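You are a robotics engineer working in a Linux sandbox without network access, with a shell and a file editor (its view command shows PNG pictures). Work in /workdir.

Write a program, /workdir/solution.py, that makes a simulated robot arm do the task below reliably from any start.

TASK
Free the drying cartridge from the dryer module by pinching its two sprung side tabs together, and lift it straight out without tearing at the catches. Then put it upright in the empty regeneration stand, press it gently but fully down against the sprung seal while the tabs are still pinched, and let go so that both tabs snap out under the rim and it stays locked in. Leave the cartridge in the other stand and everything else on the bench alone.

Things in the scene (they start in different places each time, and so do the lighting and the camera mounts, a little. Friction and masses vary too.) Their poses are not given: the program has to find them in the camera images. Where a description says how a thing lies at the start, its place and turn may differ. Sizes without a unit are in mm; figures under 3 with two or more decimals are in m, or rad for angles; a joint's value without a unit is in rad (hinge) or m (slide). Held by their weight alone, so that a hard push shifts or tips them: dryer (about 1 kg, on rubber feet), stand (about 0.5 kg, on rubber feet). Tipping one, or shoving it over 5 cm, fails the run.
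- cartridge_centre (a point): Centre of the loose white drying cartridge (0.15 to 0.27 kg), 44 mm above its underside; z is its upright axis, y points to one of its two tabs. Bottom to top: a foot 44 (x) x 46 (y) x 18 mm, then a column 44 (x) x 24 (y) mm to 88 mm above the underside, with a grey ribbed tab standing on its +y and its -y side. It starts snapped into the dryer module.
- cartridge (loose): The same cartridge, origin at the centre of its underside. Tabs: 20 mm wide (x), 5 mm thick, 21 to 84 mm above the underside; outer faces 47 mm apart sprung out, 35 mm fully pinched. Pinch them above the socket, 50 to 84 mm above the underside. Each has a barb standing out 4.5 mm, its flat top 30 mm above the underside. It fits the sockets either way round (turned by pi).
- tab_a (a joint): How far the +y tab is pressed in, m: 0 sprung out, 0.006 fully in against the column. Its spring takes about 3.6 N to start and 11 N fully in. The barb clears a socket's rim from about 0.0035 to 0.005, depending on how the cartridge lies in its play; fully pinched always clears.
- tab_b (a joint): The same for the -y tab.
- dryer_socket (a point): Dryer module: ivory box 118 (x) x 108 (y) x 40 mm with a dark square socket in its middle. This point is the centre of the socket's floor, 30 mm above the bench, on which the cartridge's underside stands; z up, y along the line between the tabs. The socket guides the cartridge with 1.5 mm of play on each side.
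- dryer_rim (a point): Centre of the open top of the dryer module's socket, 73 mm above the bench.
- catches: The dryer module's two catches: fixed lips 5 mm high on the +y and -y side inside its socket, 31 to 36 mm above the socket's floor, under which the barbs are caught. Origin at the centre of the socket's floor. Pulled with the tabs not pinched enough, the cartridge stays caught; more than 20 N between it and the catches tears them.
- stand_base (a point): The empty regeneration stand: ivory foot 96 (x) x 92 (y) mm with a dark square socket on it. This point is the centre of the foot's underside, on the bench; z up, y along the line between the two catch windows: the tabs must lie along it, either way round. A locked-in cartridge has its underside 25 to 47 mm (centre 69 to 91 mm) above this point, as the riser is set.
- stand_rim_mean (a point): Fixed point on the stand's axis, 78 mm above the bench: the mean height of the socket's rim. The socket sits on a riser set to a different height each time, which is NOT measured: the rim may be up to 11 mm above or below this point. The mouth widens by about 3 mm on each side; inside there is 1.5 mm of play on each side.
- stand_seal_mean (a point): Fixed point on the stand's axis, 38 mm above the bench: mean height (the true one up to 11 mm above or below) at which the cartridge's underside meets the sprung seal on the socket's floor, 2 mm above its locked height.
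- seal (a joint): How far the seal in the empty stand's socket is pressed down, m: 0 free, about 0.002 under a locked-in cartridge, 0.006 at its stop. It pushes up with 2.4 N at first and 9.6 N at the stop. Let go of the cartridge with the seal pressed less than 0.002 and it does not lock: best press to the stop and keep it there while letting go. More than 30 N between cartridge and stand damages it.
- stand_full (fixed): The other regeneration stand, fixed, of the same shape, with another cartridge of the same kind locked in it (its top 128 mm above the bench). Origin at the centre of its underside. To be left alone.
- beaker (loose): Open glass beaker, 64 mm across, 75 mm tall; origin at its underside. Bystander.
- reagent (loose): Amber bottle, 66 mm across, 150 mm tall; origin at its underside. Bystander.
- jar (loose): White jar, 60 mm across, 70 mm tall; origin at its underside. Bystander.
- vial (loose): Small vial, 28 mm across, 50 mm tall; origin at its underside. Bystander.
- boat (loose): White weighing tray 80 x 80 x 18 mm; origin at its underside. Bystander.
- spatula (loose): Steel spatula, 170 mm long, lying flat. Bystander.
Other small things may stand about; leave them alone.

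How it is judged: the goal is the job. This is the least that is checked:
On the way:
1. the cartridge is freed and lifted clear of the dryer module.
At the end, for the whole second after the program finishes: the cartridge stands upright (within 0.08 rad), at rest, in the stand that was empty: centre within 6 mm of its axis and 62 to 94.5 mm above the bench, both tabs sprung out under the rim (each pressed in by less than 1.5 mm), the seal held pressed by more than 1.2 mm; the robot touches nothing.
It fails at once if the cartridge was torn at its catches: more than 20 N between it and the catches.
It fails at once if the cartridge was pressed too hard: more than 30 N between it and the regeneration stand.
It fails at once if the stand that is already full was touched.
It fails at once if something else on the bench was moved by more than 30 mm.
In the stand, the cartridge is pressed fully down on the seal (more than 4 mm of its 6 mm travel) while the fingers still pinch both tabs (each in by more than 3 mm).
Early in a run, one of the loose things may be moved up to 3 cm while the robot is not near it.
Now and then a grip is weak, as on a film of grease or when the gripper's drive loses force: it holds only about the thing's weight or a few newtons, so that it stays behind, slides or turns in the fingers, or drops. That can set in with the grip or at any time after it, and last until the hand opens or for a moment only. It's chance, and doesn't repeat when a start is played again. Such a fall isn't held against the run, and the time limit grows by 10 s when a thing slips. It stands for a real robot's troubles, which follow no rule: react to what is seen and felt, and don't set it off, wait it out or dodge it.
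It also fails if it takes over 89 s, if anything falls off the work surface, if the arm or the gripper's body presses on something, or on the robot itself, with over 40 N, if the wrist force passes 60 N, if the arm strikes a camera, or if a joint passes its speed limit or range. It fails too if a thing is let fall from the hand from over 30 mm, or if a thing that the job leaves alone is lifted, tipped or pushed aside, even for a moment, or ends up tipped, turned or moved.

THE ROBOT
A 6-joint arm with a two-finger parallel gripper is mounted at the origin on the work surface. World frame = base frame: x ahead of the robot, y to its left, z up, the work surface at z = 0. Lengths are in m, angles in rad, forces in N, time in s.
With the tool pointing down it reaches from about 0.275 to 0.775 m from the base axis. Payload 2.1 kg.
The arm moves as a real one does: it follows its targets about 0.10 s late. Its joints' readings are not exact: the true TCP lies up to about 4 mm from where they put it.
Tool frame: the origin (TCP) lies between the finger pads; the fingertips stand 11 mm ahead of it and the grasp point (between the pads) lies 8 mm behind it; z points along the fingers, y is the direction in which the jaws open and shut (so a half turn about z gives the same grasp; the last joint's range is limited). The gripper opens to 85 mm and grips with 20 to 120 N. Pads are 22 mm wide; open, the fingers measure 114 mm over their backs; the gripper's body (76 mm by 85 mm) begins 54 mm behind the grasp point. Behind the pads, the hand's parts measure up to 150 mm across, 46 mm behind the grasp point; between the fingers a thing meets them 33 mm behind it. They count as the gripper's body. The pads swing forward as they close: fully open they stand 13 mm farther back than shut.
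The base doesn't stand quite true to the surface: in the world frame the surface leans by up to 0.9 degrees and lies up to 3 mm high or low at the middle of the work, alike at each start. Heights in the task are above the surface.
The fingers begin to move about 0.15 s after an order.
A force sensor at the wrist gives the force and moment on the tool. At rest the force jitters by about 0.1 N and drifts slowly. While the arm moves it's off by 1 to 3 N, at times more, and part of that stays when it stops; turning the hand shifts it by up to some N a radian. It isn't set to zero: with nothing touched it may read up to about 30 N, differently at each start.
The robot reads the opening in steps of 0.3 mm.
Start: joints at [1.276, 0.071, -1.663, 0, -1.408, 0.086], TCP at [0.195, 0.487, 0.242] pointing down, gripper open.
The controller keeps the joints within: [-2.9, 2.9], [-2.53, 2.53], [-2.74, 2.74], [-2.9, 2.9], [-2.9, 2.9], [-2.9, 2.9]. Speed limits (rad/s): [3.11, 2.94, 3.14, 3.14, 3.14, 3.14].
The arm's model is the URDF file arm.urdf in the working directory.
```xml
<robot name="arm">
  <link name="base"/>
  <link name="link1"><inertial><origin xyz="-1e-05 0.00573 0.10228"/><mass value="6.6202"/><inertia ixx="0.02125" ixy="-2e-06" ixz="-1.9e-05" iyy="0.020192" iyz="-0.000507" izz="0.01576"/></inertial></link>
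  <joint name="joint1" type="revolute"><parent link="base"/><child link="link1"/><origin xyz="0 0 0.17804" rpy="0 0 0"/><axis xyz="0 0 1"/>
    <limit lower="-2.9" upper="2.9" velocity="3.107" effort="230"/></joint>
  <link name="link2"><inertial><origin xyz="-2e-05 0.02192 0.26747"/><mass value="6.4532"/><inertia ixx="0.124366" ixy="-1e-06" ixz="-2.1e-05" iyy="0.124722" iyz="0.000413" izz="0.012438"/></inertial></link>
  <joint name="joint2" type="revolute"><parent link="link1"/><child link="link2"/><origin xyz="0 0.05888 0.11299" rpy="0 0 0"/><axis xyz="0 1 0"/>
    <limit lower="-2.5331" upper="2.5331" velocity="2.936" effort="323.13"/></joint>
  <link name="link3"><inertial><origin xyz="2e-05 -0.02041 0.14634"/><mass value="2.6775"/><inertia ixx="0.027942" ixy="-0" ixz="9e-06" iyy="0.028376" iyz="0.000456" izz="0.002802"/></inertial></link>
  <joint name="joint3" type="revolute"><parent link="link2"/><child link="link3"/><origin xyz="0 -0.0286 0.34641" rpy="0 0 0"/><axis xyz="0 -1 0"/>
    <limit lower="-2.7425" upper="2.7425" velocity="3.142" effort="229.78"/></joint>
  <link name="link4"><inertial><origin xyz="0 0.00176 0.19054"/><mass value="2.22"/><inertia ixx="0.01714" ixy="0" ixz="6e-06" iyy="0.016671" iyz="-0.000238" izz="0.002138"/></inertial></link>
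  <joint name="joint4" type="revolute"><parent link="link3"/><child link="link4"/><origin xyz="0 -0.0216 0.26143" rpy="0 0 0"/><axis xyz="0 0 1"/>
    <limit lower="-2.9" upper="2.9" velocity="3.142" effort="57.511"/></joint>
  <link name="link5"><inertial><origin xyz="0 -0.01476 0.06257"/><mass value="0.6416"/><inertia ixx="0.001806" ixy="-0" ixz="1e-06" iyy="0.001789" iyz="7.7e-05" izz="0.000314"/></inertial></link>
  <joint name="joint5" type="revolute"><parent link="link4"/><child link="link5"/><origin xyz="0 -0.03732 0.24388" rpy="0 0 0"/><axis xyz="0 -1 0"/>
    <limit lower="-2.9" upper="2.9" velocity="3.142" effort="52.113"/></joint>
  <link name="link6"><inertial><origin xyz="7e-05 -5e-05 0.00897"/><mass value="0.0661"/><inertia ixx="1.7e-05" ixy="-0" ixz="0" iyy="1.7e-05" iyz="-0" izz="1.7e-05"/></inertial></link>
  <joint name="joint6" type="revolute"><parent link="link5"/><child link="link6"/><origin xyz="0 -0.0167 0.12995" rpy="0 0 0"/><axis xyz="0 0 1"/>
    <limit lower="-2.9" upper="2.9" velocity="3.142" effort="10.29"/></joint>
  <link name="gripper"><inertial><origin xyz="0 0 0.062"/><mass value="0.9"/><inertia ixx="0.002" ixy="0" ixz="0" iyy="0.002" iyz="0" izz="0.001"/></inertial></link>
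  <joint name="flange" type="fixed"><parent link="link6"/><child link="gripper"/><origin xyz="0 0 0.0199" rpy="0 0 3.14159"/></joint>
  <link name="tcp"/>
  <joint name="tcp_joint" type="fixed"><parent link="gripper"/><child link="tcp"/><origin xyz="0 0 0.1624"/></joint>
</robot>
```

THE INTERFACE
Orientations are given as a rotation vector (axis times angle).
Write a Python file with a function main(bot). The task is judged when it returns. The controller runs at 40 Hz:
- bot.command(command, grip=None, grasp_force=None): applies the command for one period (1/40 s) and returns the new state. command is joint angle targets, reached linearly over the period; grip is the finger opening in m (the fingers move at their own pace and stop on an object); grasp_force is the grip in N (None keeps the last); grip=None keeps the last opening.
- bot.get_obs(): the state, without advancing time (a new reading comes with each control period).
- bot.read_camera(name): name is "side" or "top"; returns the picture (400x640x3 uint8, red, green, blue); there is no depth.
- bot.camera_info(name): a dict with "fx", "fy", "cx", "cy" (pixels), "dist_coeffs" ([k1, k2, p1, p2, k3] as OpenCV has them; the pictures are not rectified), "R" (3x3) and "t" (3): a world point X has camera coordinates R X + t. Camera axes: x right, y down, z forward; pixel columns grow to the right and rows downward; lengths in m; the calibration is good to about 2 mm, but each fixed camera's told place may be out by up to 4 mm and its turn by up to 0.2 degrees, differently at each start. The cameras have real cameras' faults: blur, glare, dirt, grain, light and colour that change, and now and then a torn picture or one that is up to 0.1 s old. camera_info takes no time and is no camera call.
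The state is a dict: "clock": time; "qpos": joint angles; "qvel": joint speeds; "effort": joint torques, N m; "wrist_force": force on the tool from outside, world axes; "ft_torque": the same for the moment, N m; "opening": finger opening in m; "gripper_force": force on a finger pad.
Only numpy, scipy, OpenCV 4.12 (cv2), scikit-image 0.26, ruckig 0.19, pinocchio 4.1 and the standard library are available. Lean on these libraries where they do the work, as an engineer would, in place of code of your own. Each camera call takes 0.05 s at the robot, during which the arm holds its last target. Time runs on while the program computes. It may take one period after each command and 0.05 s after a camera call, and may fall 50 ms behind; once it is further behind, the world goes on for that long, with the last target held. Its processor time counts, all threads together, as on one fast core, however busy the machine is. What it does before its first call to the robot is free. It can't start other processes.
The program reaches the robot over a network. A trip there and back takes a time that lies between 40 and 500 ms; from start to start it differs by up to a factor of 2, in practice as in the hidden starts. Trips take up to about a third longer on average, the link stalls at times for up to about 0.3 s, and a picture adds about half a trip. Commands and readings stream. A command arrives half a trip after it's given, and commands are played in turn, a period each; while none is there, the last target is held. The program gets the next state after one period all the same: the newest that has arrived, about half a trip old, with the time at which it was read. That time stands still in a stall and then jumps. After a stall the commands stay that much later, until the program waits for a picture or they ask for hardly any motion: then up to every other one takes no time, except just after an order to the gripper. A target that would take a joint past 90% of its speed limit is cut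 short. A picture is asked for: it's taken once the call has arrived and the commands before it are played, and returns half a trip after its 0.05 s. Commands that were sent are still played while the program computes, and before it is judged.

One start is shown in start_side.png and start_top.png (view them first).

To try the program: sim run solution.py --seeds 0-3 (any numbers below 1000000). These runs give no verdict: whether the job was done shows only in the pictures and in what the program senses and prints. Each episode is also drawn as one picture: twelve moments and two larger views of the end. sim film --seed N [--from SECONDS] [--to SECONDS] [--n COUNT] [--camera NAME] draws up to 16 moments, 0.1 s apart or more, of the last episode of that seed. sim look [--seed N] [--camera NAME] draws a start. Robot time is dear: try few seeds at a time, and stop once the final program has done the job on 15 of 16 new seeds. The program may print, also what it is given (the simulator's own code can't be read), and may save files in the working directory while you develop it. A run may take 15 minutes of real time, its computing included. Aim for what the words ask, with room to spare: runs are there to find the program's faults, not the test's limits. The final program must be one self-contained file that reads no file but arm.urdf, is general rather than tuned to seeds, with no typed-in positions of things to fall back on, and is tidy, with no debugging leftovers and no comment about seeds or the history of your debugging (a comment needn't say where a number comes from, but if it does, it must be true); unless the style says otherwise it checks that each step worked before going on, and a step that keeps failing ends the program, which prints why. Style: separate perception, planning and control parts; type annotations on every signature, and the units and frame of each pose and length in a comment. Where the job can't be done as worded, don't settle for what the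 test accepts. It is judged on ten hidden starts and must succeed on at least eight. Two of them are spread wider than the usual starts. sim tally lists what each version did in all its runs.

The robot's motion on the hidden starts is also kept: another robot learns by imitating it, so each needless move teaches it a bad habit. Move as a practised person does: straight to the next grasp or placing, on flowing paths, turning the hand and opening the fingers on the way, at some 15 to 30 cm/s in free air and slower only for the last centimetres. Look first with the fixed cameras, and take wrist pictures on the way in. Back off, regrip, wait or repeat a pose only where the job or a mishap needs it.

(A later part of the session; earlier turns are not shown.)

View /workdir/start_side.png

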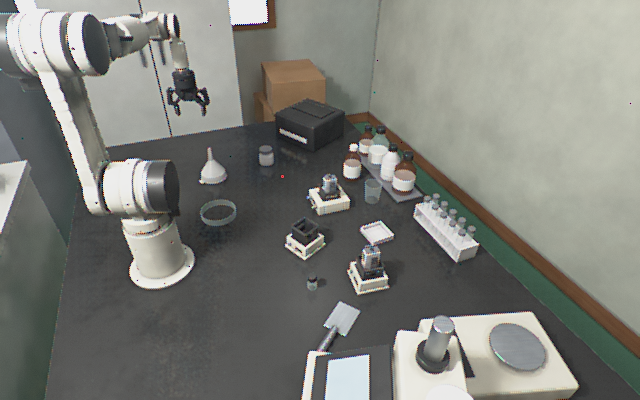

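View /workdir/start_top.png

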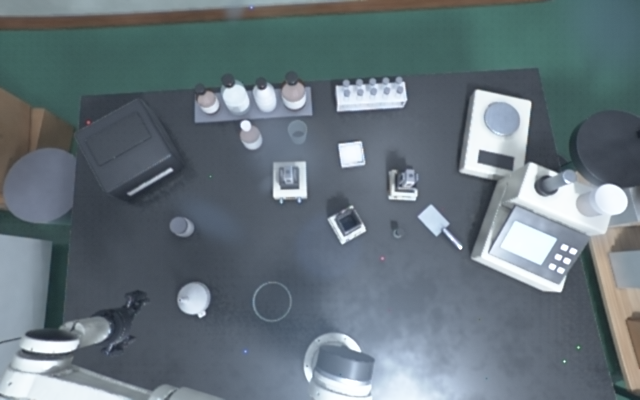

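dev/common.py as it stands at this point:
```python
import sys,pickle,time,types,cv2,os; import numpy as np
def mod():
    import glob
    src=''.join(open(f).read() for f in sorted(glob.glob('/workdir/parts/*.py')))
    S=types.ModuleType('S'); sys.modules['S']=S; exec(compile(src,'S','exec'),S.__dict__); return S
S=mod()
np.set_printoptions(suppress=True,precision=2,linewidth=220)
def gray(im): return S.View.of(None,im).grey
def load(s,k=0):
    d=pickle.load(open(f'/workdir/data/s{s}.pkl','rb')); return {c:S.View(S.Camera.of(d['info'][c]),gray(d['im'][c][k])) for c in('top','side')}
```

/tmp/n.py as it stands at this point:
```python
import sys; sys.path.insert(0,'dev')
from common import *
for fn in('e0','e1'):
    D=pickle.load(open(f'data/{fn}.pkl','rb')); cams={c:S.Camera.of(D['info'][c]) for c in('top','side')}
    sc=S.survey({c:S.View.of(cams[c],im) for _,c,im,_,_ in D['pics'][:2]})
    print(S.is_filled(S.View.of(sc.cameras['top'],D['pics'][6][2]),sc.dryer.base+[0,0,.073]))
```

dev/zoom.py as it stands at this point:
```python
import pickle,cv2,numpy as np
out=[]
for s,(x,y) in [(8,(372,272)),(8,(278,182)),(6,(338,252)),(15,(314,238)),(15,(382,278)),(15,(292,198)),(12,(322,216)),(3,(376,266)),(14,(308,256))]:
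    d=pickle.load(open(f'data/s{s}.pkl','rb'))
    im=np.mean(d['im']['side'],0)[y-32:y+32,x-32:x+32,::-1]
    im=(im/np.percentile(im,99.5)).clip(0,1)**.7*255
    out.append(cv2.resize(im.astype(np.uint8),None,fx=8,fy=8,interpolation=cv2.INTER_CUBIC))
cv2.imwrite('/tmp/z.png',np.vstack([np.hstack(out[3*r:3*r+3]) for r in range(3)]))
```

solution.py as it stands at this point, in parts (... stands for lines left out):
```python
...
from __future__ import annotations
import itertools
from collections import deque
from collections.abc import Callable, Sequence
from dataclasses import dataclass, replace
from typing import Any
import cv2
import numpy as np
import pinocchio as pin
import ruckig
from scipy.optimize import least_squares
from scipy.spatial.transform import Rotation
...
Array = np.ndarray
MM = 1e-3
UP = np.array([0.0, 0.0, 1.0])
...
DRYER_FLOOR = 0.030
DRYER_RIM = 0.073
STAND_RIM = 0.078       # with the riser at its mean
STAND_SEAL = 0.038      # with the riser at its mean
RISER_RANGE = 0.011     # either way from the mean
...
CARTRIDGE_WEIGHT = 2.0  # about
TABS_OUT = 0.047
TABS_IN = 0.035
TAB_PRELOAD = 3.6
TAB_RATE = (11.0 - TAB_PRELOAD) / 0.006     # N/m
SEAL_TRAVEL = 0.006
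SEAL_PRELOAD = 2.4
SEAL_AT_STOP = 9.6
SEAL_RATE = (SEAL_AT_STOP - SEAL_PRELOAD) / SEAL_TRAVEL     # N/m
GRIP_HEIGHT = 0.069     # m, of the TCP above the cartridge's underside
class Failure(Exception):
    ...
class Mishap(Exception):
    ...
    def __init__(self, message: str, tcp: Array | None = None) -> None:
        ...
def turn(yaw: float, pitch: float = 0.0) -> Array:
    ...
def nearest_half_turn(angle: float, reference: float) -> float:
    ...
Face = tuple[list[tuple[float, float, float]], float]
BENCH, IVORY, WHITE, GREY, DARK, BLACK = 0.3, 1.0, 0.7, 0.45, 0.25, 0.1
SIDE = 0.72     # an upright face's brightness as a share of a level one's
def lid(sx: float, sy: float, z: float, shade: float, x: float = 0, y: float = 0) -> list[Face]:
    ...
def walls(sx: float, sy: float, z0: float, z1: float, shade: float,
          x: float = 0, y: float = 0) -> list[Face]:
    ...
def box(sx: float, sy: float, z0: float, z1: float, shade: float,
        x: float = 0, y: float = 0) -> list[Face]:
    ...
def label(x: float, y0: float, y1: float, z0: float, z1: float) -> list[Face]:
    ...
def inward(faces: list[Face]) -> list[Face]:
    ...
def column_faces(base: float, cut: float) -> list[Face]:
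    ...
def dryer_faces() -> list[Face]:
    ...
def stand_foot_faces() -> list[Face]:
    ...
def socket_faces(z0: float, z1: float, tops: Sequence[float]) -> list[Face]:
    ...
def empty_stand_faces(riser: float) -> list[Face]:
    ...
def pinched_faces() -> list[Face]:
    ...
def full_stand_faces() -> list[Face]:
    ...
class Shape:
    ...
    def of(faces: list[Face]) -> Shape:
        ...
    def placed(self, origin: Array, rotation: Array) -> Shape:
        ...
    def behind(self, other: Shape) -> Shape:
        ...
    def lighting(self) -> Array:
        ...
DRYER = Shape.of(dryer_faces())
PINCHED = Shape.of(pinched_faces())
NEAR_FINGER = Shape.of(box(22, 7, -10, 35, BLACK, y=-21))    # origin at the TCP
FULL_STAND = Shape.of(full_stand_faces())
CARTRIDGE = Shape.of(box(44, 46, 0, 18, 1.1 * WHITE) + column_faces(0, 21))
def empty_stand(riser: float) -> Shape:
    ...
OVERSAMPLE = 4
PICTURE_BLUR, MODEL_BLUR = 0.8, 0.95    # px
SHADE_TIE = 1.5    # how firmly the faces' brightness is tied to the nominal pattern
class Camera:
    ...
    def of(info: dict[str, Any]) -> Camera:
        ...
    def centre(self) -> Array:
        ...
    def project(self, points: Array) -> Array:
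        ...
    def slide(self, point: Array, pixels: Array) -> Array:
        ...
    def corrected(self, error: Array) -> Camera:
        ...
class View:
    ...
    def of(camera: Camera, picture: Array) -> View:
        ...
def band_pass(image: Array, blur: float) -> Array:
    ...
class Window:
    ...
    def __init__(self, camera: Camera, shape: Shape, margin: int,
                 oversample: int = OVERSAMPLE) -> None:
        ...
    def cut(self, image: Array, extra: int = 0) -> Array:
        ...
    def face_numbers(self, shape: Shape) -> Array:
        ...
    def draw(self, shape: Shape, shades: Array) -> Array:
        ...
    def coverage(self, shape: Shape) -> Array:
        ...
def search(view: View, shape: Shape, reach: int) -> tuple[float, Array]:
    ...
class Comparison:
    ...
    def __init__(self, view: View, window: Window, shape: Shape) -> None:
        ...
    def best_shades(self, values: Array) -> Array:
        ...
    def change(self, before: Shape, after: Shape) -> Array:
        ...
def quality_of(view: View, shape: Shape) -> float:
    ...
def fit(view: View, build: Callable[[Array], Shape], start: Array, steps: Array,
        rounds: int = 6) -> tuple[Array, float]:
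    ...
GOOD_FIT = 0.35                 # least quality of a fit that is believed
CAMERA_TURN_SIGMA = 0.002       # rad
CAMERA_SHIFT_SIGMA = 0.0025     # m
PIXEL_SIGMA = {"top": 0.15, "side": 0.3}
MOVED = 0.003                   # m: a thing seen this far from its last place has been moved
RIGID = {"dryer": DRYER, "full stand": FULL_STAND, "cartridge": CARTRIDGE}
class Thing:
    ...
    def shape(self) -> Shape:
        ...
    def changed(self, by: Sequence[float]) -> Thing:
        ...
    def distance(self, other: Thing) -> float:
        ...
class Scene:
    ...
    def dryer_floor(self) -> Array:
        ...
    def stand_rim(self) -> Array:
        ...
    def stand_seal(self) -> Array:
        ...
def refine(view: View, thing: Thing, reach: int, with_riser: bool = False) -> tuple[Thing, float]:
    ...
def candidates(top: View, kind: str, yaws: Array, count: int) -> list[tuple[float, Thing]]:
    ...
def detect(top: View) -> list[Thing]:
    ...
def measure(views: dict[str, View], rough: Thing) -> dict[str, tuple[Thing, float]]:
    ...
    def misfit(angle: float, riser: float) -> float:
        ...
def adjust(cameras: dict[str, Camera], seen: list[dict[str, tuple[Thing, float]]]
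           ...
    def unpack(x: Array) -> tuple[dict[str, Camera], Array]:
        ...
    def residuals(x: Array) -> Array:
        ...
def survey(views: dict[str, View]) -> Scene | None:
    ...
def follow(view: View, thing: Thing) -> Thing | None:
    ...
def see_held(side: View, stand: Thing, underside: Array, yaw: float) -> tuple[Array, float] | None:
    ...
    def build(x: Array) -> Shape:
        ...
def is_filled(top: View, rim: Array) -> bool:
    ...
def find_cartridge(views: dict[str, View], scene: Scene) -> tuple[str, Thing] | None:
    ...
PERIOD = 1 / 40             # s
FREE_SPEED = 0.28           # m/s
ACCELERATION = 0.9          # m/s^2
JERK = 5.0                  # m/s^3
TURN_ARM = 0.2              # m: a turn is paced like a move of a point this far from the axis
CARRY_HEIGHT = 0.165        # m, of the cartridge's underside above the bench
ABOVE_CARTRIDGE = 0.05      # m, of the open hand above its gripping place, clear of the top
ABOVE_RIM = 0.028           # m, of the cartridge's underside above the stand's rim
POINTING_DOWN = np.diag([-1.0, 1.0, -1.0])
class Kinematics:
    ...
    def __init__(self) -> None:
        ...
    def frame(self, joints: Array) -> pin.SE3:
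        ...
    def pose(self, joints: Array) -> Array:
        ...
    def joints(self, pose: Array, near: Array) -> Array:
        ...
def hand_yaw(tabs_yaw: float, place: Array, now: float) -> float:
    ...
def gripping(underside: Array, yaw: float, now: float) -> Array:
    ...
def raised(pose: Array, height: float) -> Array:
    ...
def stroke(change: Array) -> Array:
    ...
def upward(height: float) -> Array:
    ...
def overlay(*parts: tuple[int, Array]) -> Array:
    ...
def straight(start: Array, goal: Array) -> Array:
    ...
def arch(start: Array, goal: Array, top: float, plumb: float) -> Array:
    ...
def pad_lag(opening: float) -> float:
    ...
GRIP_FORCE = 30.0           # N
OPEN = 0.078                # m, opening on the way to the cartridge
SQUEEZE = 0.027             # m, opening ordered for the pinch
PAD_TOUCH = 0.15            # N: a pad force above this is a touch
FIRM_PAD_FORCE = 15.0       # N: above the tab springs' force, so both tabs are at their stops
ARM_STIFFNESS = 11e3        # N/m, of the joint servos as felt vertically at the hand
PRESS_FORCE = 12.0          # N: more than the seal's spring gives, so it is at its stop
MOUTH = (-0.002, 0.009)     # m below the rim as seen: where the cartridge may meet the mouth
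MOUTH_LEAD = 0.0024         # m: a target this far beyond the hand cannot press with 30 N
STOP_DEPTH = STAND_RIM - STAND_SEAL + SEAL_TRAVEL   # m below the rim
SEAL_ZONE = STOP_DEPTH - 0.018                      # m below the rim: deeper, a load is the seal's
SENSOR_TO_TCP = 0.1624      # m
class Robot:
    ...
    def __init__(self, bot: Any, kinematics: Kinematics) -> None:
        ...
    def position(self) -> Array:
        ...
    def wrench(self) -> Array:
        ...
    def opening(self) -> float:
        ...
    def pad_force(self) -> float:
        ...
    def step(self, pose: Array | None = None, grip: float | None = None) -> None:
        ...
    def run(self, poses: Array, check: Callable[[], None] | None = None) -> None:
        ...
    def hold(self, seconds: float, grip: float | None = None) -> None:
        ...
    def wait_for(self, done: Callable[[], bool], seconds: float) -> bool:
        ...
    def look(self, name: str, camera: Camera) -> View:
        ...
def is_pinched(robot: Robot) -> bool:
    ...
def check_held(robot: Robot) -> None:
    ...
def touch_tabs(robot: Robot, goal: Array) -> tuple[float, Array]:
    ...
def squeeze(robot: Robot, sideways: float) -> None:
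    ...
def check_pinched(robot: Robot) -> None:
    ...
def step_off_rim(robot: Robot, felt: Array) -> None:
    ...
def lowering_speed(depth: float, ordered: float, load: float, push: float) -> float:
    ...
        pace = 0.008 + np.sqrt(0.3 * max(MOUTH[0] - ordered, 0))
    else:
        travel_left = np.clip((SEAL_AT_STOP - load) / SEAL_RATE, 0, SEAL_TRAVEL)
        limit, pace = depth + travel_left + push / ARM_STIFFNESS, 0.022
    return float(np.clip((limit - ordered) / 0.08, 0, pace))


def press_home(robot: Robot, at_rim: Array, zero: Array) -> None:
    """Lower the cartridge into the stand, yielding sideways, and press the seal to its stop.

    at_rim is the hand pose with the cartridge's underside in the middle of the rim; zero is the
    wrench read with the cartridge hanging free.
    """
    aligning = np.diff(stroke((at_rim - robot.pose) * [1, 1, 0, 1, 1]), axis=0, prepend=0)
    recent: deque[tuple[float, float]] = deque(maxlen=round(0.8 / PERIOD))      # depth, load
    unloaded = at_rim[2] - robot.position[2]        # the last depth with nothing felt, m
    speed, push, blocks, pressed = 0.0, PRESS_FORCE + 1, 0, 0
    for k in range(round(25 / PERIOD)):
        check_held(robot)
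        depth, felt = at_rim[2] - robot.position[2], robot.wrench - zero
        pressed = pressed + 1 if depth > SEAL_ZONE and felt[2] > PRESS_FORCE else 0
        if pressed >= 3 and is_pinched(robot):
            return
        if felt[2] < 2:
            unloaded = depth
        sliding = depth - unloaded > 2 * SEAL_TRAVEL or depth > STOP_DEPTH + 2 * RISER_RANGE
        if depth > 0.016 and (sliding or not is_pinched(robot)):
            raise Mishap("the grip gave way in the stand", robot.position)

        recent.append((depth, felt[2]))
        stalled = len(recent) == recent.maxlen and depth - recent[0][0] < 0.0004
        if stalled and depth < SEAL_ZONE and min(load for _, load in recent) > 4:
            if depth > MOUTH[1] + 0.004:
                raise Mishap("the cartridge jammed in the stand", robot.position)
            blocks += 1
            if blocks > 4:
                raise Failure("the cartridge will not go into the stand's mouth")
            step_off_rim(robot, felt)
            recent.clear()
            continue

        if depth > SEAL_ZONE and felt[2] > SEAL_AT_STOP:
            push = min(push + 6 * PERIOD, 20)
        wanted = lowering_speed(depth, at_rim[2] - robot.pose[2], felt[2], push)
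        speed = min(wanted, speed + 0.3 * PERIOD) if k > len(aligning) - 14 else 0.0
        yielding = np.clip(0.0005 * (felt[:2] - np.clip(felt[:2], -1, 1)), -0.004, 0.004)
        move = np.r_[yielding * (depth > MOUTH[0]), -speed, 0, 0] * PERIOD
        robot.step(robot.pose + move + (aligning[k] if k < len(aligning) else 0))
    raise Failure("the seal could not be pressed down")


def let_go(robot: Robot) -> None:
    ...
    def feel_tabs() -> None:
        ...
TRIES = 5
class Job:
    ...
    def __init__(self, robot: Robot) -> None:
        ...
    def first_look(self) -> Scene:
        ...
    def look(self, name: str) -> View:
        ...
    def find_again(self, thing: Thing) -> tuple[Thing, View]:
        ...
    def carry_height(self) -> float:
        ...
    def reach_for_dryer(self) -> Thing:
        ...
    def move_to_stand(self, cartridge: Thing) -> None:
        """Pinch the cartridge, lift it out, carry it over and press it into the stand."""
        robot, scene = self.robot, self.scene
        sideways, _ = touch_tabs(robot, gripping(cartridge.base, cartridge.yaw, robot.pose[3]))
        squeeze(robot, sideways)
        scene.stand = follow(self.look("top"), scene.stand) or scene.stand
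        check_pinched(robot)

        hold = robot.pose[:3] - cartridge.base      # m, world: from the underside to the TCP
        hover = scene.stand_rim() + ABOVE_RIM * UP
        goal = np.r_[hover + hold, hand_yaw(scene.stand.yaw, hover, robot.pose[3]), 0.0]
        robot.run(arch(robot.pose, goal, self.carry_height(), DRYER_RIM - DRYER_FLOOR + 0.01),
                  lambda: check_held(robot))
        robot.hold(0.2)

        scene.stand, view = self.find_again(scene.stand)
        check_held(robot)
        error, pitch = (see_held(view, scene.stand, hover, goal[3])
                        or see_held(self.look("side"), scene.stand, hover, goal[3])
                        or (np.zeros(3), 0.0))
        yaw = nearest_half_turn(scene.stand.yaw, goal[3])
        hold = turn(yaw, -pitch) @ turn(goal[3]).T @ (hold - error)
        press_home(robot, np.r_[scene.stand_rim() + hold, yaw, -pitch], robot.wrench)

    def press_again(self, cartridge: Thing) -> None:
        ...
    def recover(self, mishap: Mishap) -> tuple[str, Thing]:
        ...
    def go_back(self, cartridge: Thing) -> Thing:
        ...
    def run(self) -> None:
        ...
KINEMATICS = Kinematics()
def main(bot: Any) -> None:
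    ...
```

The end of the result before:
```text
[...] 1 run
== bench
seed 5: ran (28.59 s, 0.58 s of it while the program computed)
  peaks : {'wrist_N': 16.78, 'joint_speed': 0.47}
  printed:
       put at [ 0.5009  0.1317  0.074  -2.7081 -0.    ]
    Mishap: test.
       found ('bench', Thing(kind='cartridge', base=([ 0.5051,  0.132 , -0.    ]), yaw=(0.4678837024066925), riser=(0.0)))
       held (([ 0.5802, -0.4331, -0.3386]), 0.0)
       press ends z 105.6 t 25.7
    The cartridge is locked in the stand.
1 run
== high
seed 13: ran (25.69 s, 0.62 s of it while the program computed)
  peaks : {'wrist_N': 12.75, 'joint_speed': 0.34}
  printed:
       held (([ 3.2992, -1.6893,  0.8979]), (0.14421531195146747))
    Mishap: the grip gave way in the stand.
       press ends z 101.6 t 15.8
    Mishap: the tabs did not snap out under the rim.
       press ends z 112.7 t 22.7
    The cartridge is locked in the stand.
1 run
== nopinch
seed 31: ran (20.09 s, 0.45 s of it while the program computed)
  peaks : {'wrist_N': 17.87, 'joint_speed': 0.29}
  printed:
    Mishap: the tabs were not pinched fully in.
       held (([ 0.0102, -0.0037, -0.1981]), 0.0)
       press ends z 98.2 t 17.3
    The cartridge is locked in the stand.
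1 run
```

```bash
cd /workdir; python3 dev/plot.py data/f_high.pkl /tmp/p0.png 8 30
```

View /tmp/p0.png

View /tmp/f_high.png

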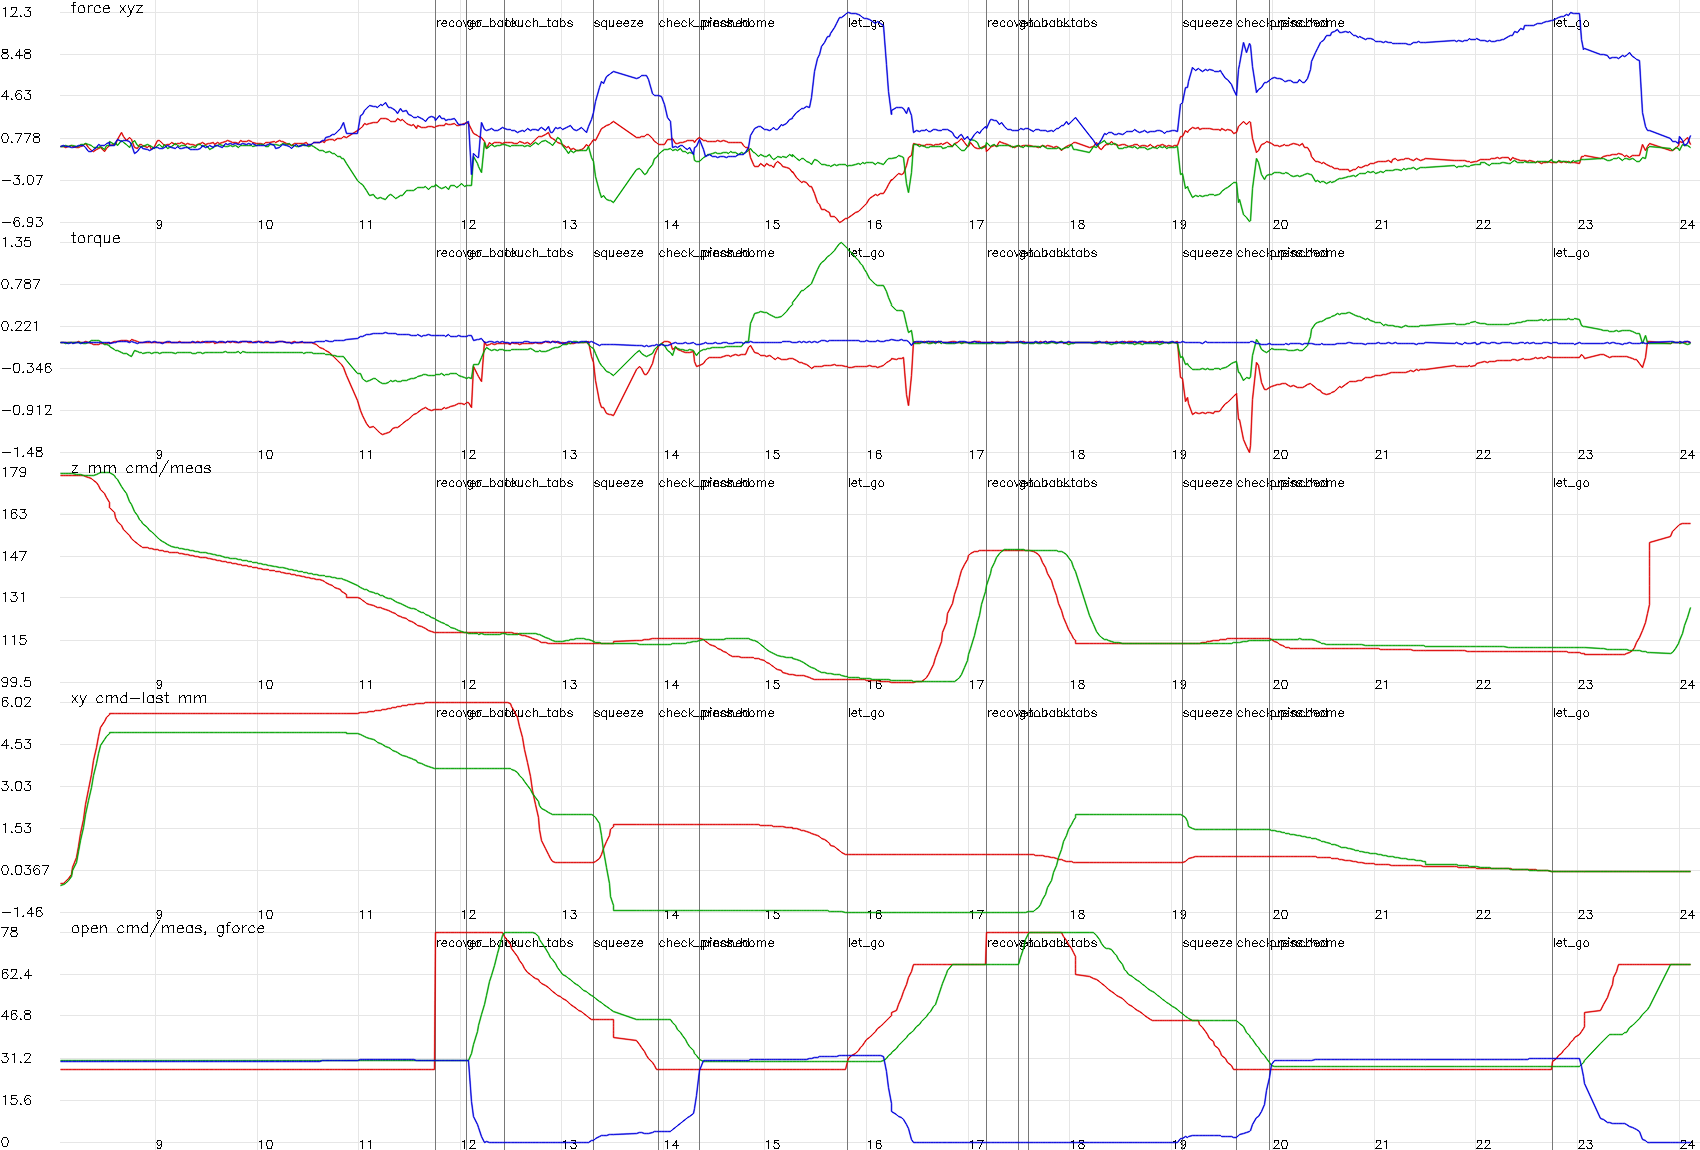

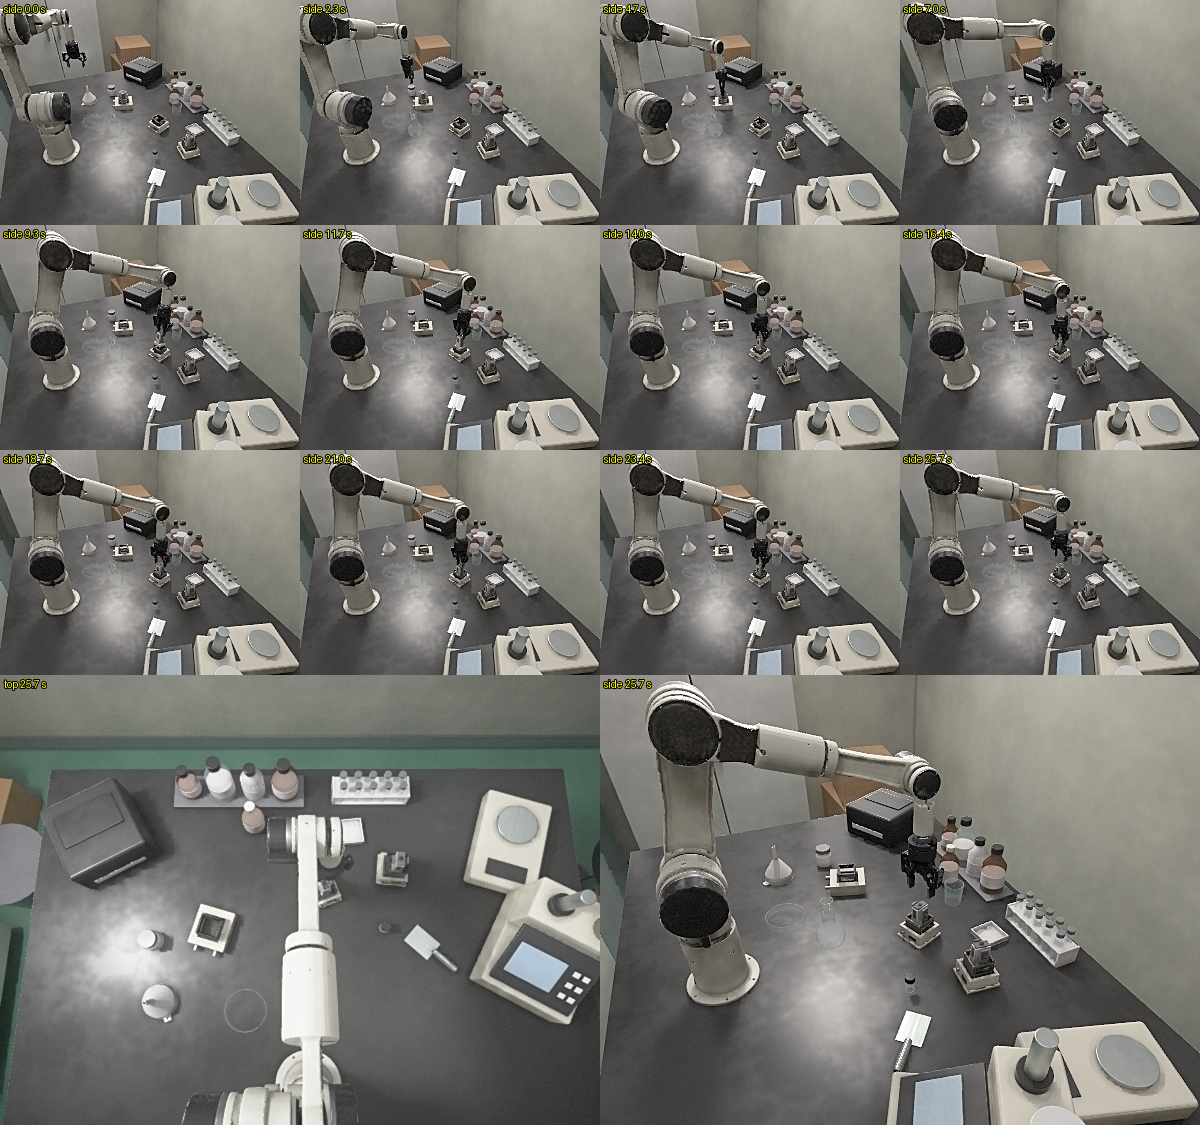

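```bash
cd /workdir; cat > dev/heldset.py <<'E'
from common import *
import glob
out=[]
for f in sorted(glob.glob('data/r*.pkl'))+sorted(glob.glob('data/f_*.pkl')):
    D=pickle.load(open(f,'rb')); L=D['log']; cams={c:S.Camera.of(D['info'][c]) for c in('top','side')}
    if 'drop' in f or 'bench' in f: continue
    sc=S.survey({c:S.View.of(cams[c],im) for _,c,im,_,_ in D['pics'][:2]})
    t0=[l for l in L if l['tag']=='press_home'][0]['clock']; P=[p for p in D['pics'] if p[4]['clock']<=t0]
    g=[l for l in L if l['tag']=='squeeze' and l['clock']<t0][-1]['cmd']; sd=sc.stand
    for _,c,im,p,o in P[3:]: v=S.View.of(sc.cameras[c],im); sd=S.follow(v,sd) or sd
    out.append((f[5:-4],v,sd,p[:3]-(g[:3]-sc.dryer_floor()),p[3]))
pickle.dump([(n,(v.camera.matrix,v.camera.distortion,v.camera.rotation,v.camera.shift),v.grey,(sd.base,sd.yaw,sd.riser),u,y) for n,v,sd,u,y in out],open('/tmp/held.pkl','wb'))
E
cat > dev/held.py <<'E'
from common import *
from multiprocessing import Pool
from S import box,label,WHITE,GREY,BLACK
H=pickle.load(open('/tmp/held.pkl','rb'))
if len(sys.argv)>1: exec(sys.argv[1])
def job(h):
    n,c,g,sd,underside,yaw=h; side=S.View(S.Camera(*c),g); stand=S.Thing('empty stand',*sd); UP=S.UP; turn=S.turn
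    sight=(underside-side.camera.centre); sight/=np.linalg.norm(sight); across=np.cross(sight,UP); across/=np.linalg.norm(across); axes=np.array([across,UP])
    facing=S.nearest_half_turn(yaw,np.arctan2(-sight[0],sight[1])); backdrop=stand.shape()
    def build(x): return backdrop.behind(S.PINCHED.placed(underside+x[:2]@axes,turn(facing,x[2]))).behind(S.NEAR_FINGER.placed(underside+S.GRIP_HEIGHT*UP+x[3:]@axes,turn(facing)))
    st=np.array([1e-3,1e-3,.02,1e-3,1e-3])
    x0,q0=S.fit(side,build,np.zeros(5),st*[1,1,0,1,1],8)
    alts=[S.fit(side,build,np.array([a,-sl,p,0,0]),st,8) for sl in(0,.007,.014,.021) for a,p in((0,0),)]
    x1,q1=max(alts,key=lambda a:a[1])
    return f'{n:10s} {x0*1e3} q {q0:.3f} | {x1*1e3} gain {np.log((1-q0)/(1-q1)):.3f}',q0,x0,x1
with Pool(4) as P: R=P.map(job,H)
print('\n'.join(r[0] for r in R)); N=[r for r in R if r[0][0]=='r']; print(np.mean([r[1] for r in N])*100,np.mean([r[2] for r in N],0)*1e3,np.std([r[2] for r in N],0)*1e3,np.std([r[3] for r in N],0)*1e3)
E
export OMP_NUM_THREADS=1 OPENBLAS_NUM_THREADS=1; python3 dev/heldset.py; python3 dev/held.py
cat > /tmp/n.py <<'E'
import sys; sys.path.insert(0,'dev')
from common import *
H=pickle.load(open('/tmp/held.pkl','rb')); T=[]
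for n,c,g,sd,u,y in H:
    if n in('f_turn','f_high','r8','r12','r7','r6','r1','r2'):
        a=cv2.GaussianBlur(cv2.getRectSubPix(g,(44,70),S.Camera(*c).project(u+[0,0,.045]).round().tolist()),(0,0),.6); a=(a-a.min())/(a.max()-a.min())
        t=cv2.resize(a*255,None,fx=10,fy=10,interpolation=cv2.INTER_CUBIC).clip(0,255).astype(np.uint8); cv2.putText(t,n,(5,25),0,.9,255,2); T.append(t)
cv2.imwrite('/tmp/z.png',np.vstack([np.hstack(T[:4]),np.hstack(T[4:])]))
E
python3 /tmp/n.py
```

View /tmp/z.png

```text
r0         [ 0.69 -0.99  0.    1.16 18.58] q 0.771 | [  1.45  -1.04 -23.65   1.18  18.26] gain 0.006
r1         [ 2.84 -0.29  0.    2.82  5.17] q 0.786 | [ 2.48 -0.2  10.68  3.11  5.84] gain 0.000
r10        [-2.24  2.44  0.    2.14 14.06] q 0.601 | [ -1.49   2.58 -13.7    2.04  14.71] gain 0.003
r11        [-1.72  1.01  0.   -0.8   4.39] q 0.745 | [-2.48  0.82 36.99 -0.98  4.91] gain -0.002
r12        [-6.05  0.54  0.   -4.71 11.32] q 0.890 | [-6.17  0.44  2.86 -4.58 11.81] gain 0.013
r2         [ 6.3   1.57  0.    4.62 13.47] q 0.789 | [ 6.33  1.63 -0.79  4.57 14.08] gain 0.001
r3         [ 0.58  2.24  0.    0.56 14.  ] q 0.560 | [  1.63   2.94 -53.15   0.06  11.75] gain 0.008
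r4         [-2.93  0.04  0.   -1.6   7.11] q 0.757 | [-2.45 -0.17 -9.56 -1.45  6.25] gain 0.028
r5         [ 1.56 -1.81  0.   -0.72  5.86] q 0.689 | [  2.23  -3.11 -19.73  -0.58   4.79] gain 0.053
r6         [ 2.31  4.32  0.   -0.71 15.4 ] q 0.787 | [ 1.81  3.79 22.27 -0.64 15.83] gain 0.004
r7         [ 1.77  1.23  0.   -0.26 18.9 ] q 0.740 | [  2.55  -0.31 -12.34  -1.6   14.83] gain 0.013
r8         [ 1.43  2.61  0.    2.59 11.16] q 0.824 | [  2.25   2.81 -32.09   2.3   10.83] gain 0.030
r9         [-0.68  0.39  0.    3.8  12.94] q 0.729 | [ -0.13   0.73 -16.88   3.67  11.26] gain 0.009
f_give     [-3.58  0.94  0.   -1.34  8.02] q 0.760 | [ -2.81  -0.25 -20.55  -1.73   8.77] gain 0.031
f_high     [ 0.57  1.72  0.   -0.   15.19] q 0.659 | [  2.23   3.09 -88.31  -0.02  13.47] gain 0.027
f_miss     [-0.16  1.14  0.    4.33 12.36] q 0.730 | [  0.49   0.82 -22.61   4.05  12.03] gain 0.021
f_nopinch  [ 0.35 -0.94  0.    1.2  18.44] q 0.825 | [-0.26 -1.26 24.3   1.2  19.61] gain 0.001
f_slide    [ 2.71 -8.27  0.   -0.91 10.38] q 0.803 | [ 2.36 -8.64 16.48 -0.74  8.89] gain 0.023
f_stay     [-0.31  3.78  0.    3.02 -7.41] q 0.752 | [   5.02   -3.96 -124.23    1.32   -5.  ] gain 0.031
f_turn     [-4.75 -0.86  0.    0.5   8.32] q 0.799 | [-6.63 -0.24 97.34  2.09  9.54] gain 0.105
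74.3617670651432 [ 0.3   1.02  0.    0.68 11.72] [2.96 1.58 0.   2.43 4.64] [ 3.02  1.83 22.52  2.45  4.29]
```

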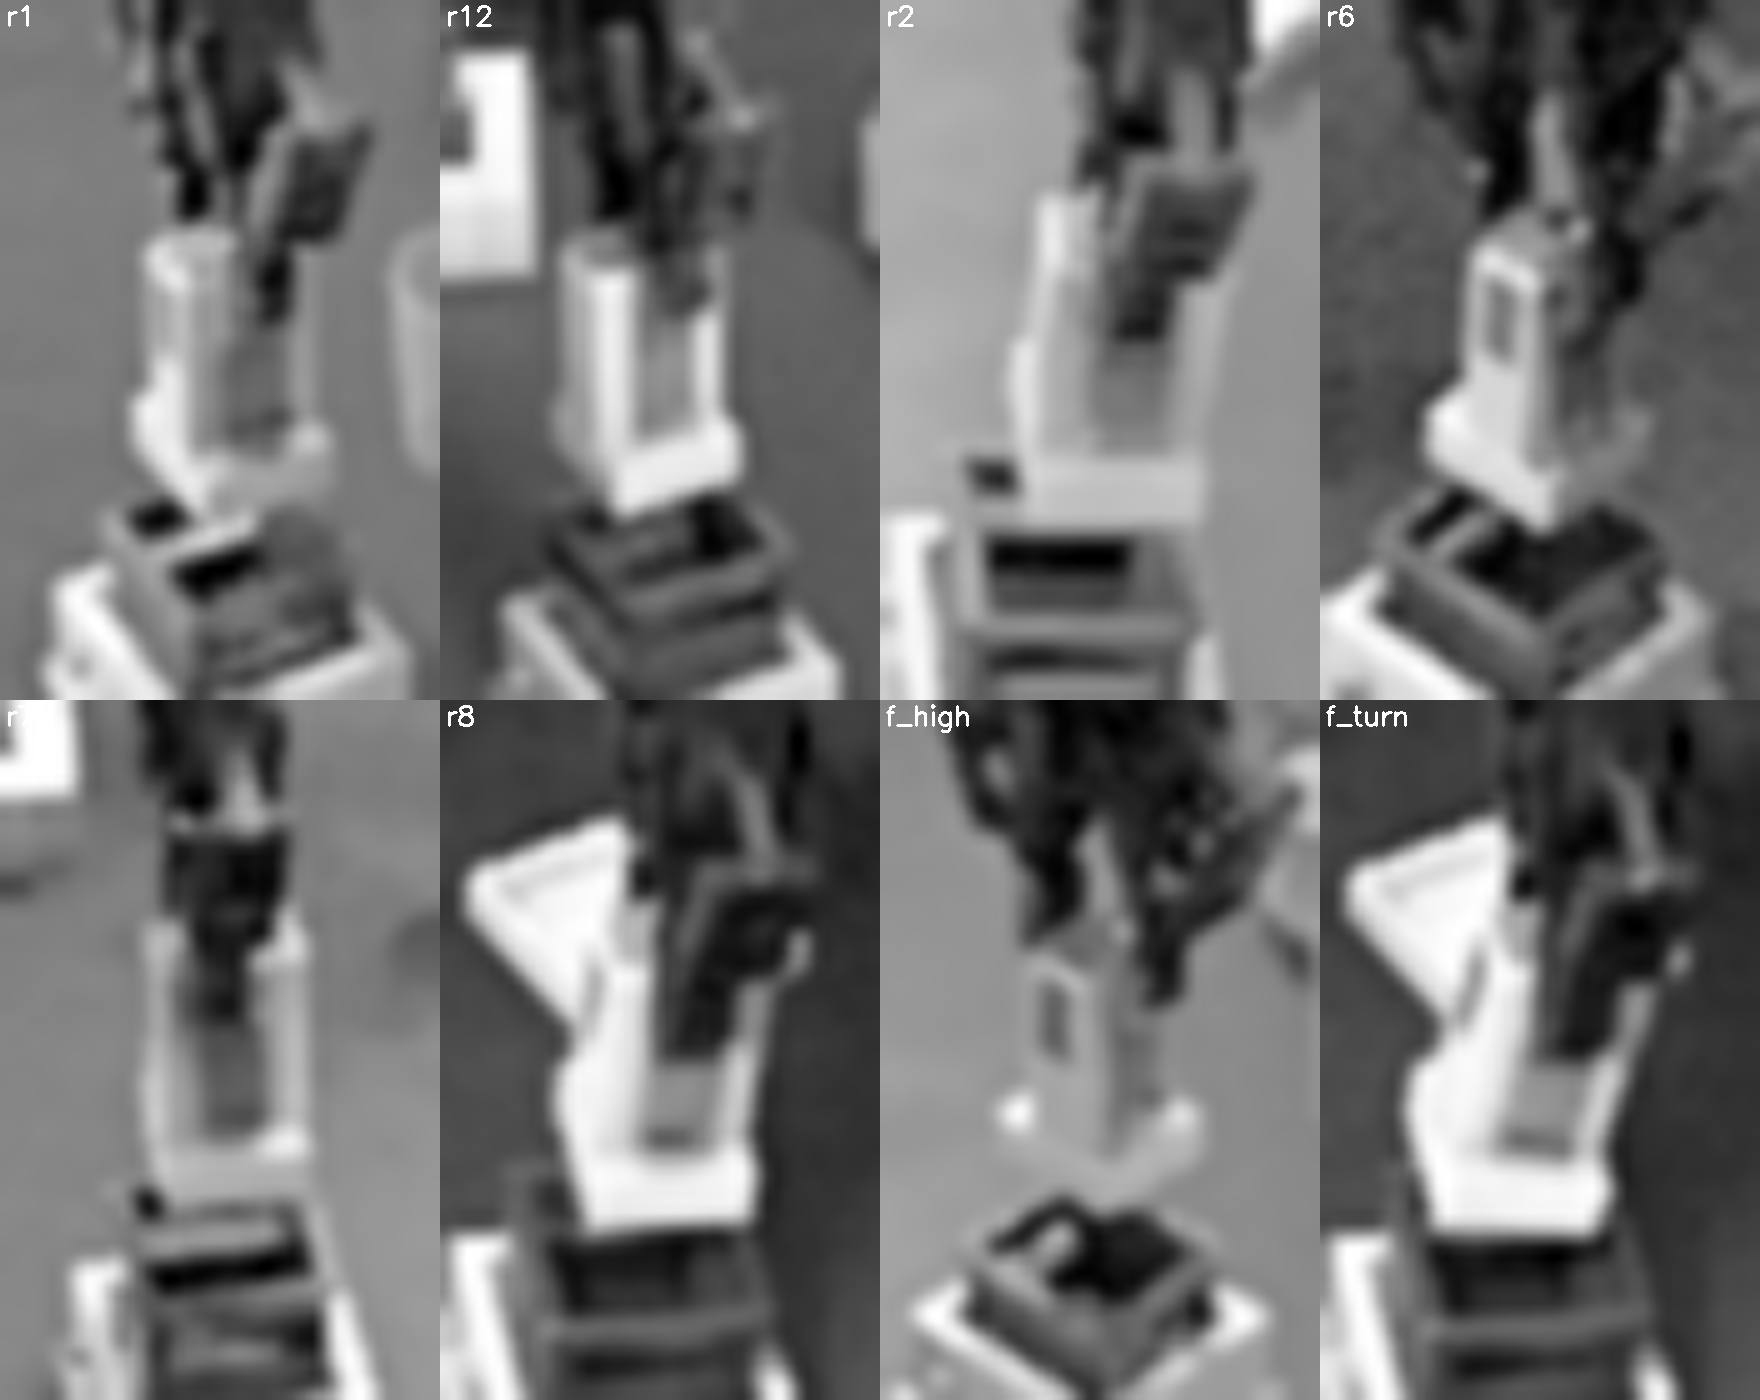

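```bash
cd /workdir; cat > /tmp/m1.py <<'E'
def setm(g):
    S.PINCHED=S.Shape.of(box(44,46,0,18,1.1*WHITE)+box(20,5,21,84,GREY,y=15)+box(44,24,18,88,WHITE)+label(-22,-5,5,58,82)+box(20,5,21,84,g['tab'],y=-15))
    S.NEAR_FINGER=S.Shape.of(box(g['w'],g['t'],g['z0'],g['z1']+8,g['b'],y=-17.5-g['t']/2)+box(g['W'],g['T'],g['z1'],g['z2'],g['b']*1.1,y=-17.5-g['T']/2))
g=dict(tab=.45,w=16,t=8,z0=-7,z1=16,W=27,T=22,z2=45,b=.1)
E
export OMP_NUM_THREADS=1 OPENBLAS_NUM_THREADS=1
for ch in "" "w=20" "z1=22" "T=16" "z2=60" "W=32" "tab=.55" "z0=-3"; do echo "$ch: $(python3 dev/held.py "exec(open('/tmp/m1.py').read()); g.update($ch); setm(g)" | tail -1)"; done; python3 dev/held.py "exec(open('/tmp/m1.py').read()); setm(g)"
```

```text
: 73.31602726087046 [ 0.31  0.8   0.    1.96 10.88] [2.92 1.45 0.   2.82 6.32] [ 3.12  1.7  15.18  2.77  5.88]
w=20: 73.25433243723438 [ 0.29  0.76  0.    1.75 10.87] [2.92 1.43 0.   2.98 5.73] [ 3.11  1.65 18.54  2.94  5.88]
z1=22: 74.04125919269062 [ 0.3   0.86  0.    1.72 11.39] [2.88 1.42 0.   2.82 4.78] [ 3.11  1.86 18.63  2.93  4.64]
T=16: 73.4712238536604 [ 0.29  0.77  0.    1.36 12.94] [2.9  1.45 0.   2.29 4.25] [ 3.14  1.89 18.84  3.11  6.6 ]
z2=60: 71.41315404490155 [0.3  0.86 0.   1.49 8.77] [2.93 1.41 0.   2.78 7.38] [ 3.1   1.84 12.56  3.06  7.17]
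W=32: 72.08723498926737 [ 0.35  0.85  0.    1.79 11.44] [2.9  1.48 0.   3.48 5.39] [ 3.06  1.8  16.59  3.37  4.93]
tab=.55: 73.49500910104811 [ 0.3   0.74  0.    1.91 10.26] [2.92 1.46 0.   2.85 6.4 ] [ 3.15  1.92 13.66  2.8   5.96]
z0=-3: 73.27436478026121 [0.3  0.76 0.   2.22 9.14] [2.92 1.48 0.   2.79 6.8 ] [ 3.15  1.92 16.76  2.76  6.26]
r0         [ 0.56 -1.4   0.    0.73 10.13] q 0.772 | [  0.81  -1.66 -17.07   0.94  10.15] gain 0.007
r1         [ 2.82 -0.28  0.    4.52 18.43] q 0.762 | [ 2.81 -0.63 -1.43  4.09 12.38] gain 0.010
r10        [-1.88  2.47  0.    0.17 16.38] q 0.577 | [-1.62  2.34 -7.35  0.39 15.37] gain 0.009
r11        [-1.84  0.87  0.    1.25  6.37] q 0.654 | [-2.39  0.8  25.16  1.56  7.51] gain 0.047
r12        [-6.23  0.44  0.   -2.9  10.2 ] q 0.877 | [-6.24  0.49  1.32 -2.9  10.26] gain -0.002
r2         [ 6.03  1.12  0.    3.66 15.72] q 0.777 | [  6.92   1.71 -27.19   3.53  12.56] gain 0.045
r3         [0.24 1.73 0.   7.73 1.83] q 0.575 | [  1.4    2.92 -43.11   7.75   1.5 ] gain 0.003
r4         [-2.73  0.09  0.    1.39 11.01] q 0.747 | [-2.53 -0.11 -7.75  1.24 10.76] gain -0.001
r5         [ 1.49 -1.36  0.    4.05 -1.25] q 0.702 | [  1.95  -1.67 -15.62   4.02  -1.28] gain 0.006
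r6         [ 2.45  3.55  0.    2.67 19.03] q 0.785 | [ 2.55  3.78 -4.46  2.65 20.01] gain -0.005
r7         [ 1.87  0.58  0.   -3.1  18.77] q 0.752 | [  2.35   0.48 -12.42  -3.11  18.58] gain -0.000
r8         [1.64 2.75 0.   2.43 5.72] q 0.834 | [  1.93   2.77 -12.94   2.46   5.74] gain -0.008
r9         [-0.4  -0.13  0.    2.93  9.17] q 0.716 | [ -0.03  -0.59 -15.54   2.55   6.85] gain 0.012
f_give     [-3.51  0.94  0.   12.14  3.48] q 0.761 | [-3.32  0.93 -6.72 11.86  3.51] gain 0.005
f_high     [0.22 0.47 0.   5.34 1.04] q 0.686 | [  3.7    2.08 -93.76   5.28   0.16] gain 0.028
f_miss     [0.24 0.87 0.   3.18 8.8 ] q 0.714 | [  0.64   0.82 -14.17   2.74   8.93] gain 0.001
f_nopinch  [ 0.32 -1.39  0.    3.02 19.88] q 0.820 | [ 0.32 -1.25 -0.7   2.56 19.95] gain 0.003
f_slide    [ 2.76 -8.65  0.    3.79 14.12] q 0.804 | [  3.09  -8.21 -12.26   4.22  10.5 ] gain 0.019
f_stay     [0.24 4.94 0.   2.59 6.91] q 0.786 | [-0.8   4.5  22.95  2.68  6.6 ] gain 0.004
f_turn     [-4.8  -0.48  0.    1.56  5.3 ] q 0.787 | [ -7.05  -0.41 115.36   2.61   6.95] gain 0.231
73.31602726087046 [ 0.31  0.8   0.    1.96 10.88] [2.92 1.45 0.   2.82 6.32] [ 3.12  1.7  15.18  2.77  5.88]
```

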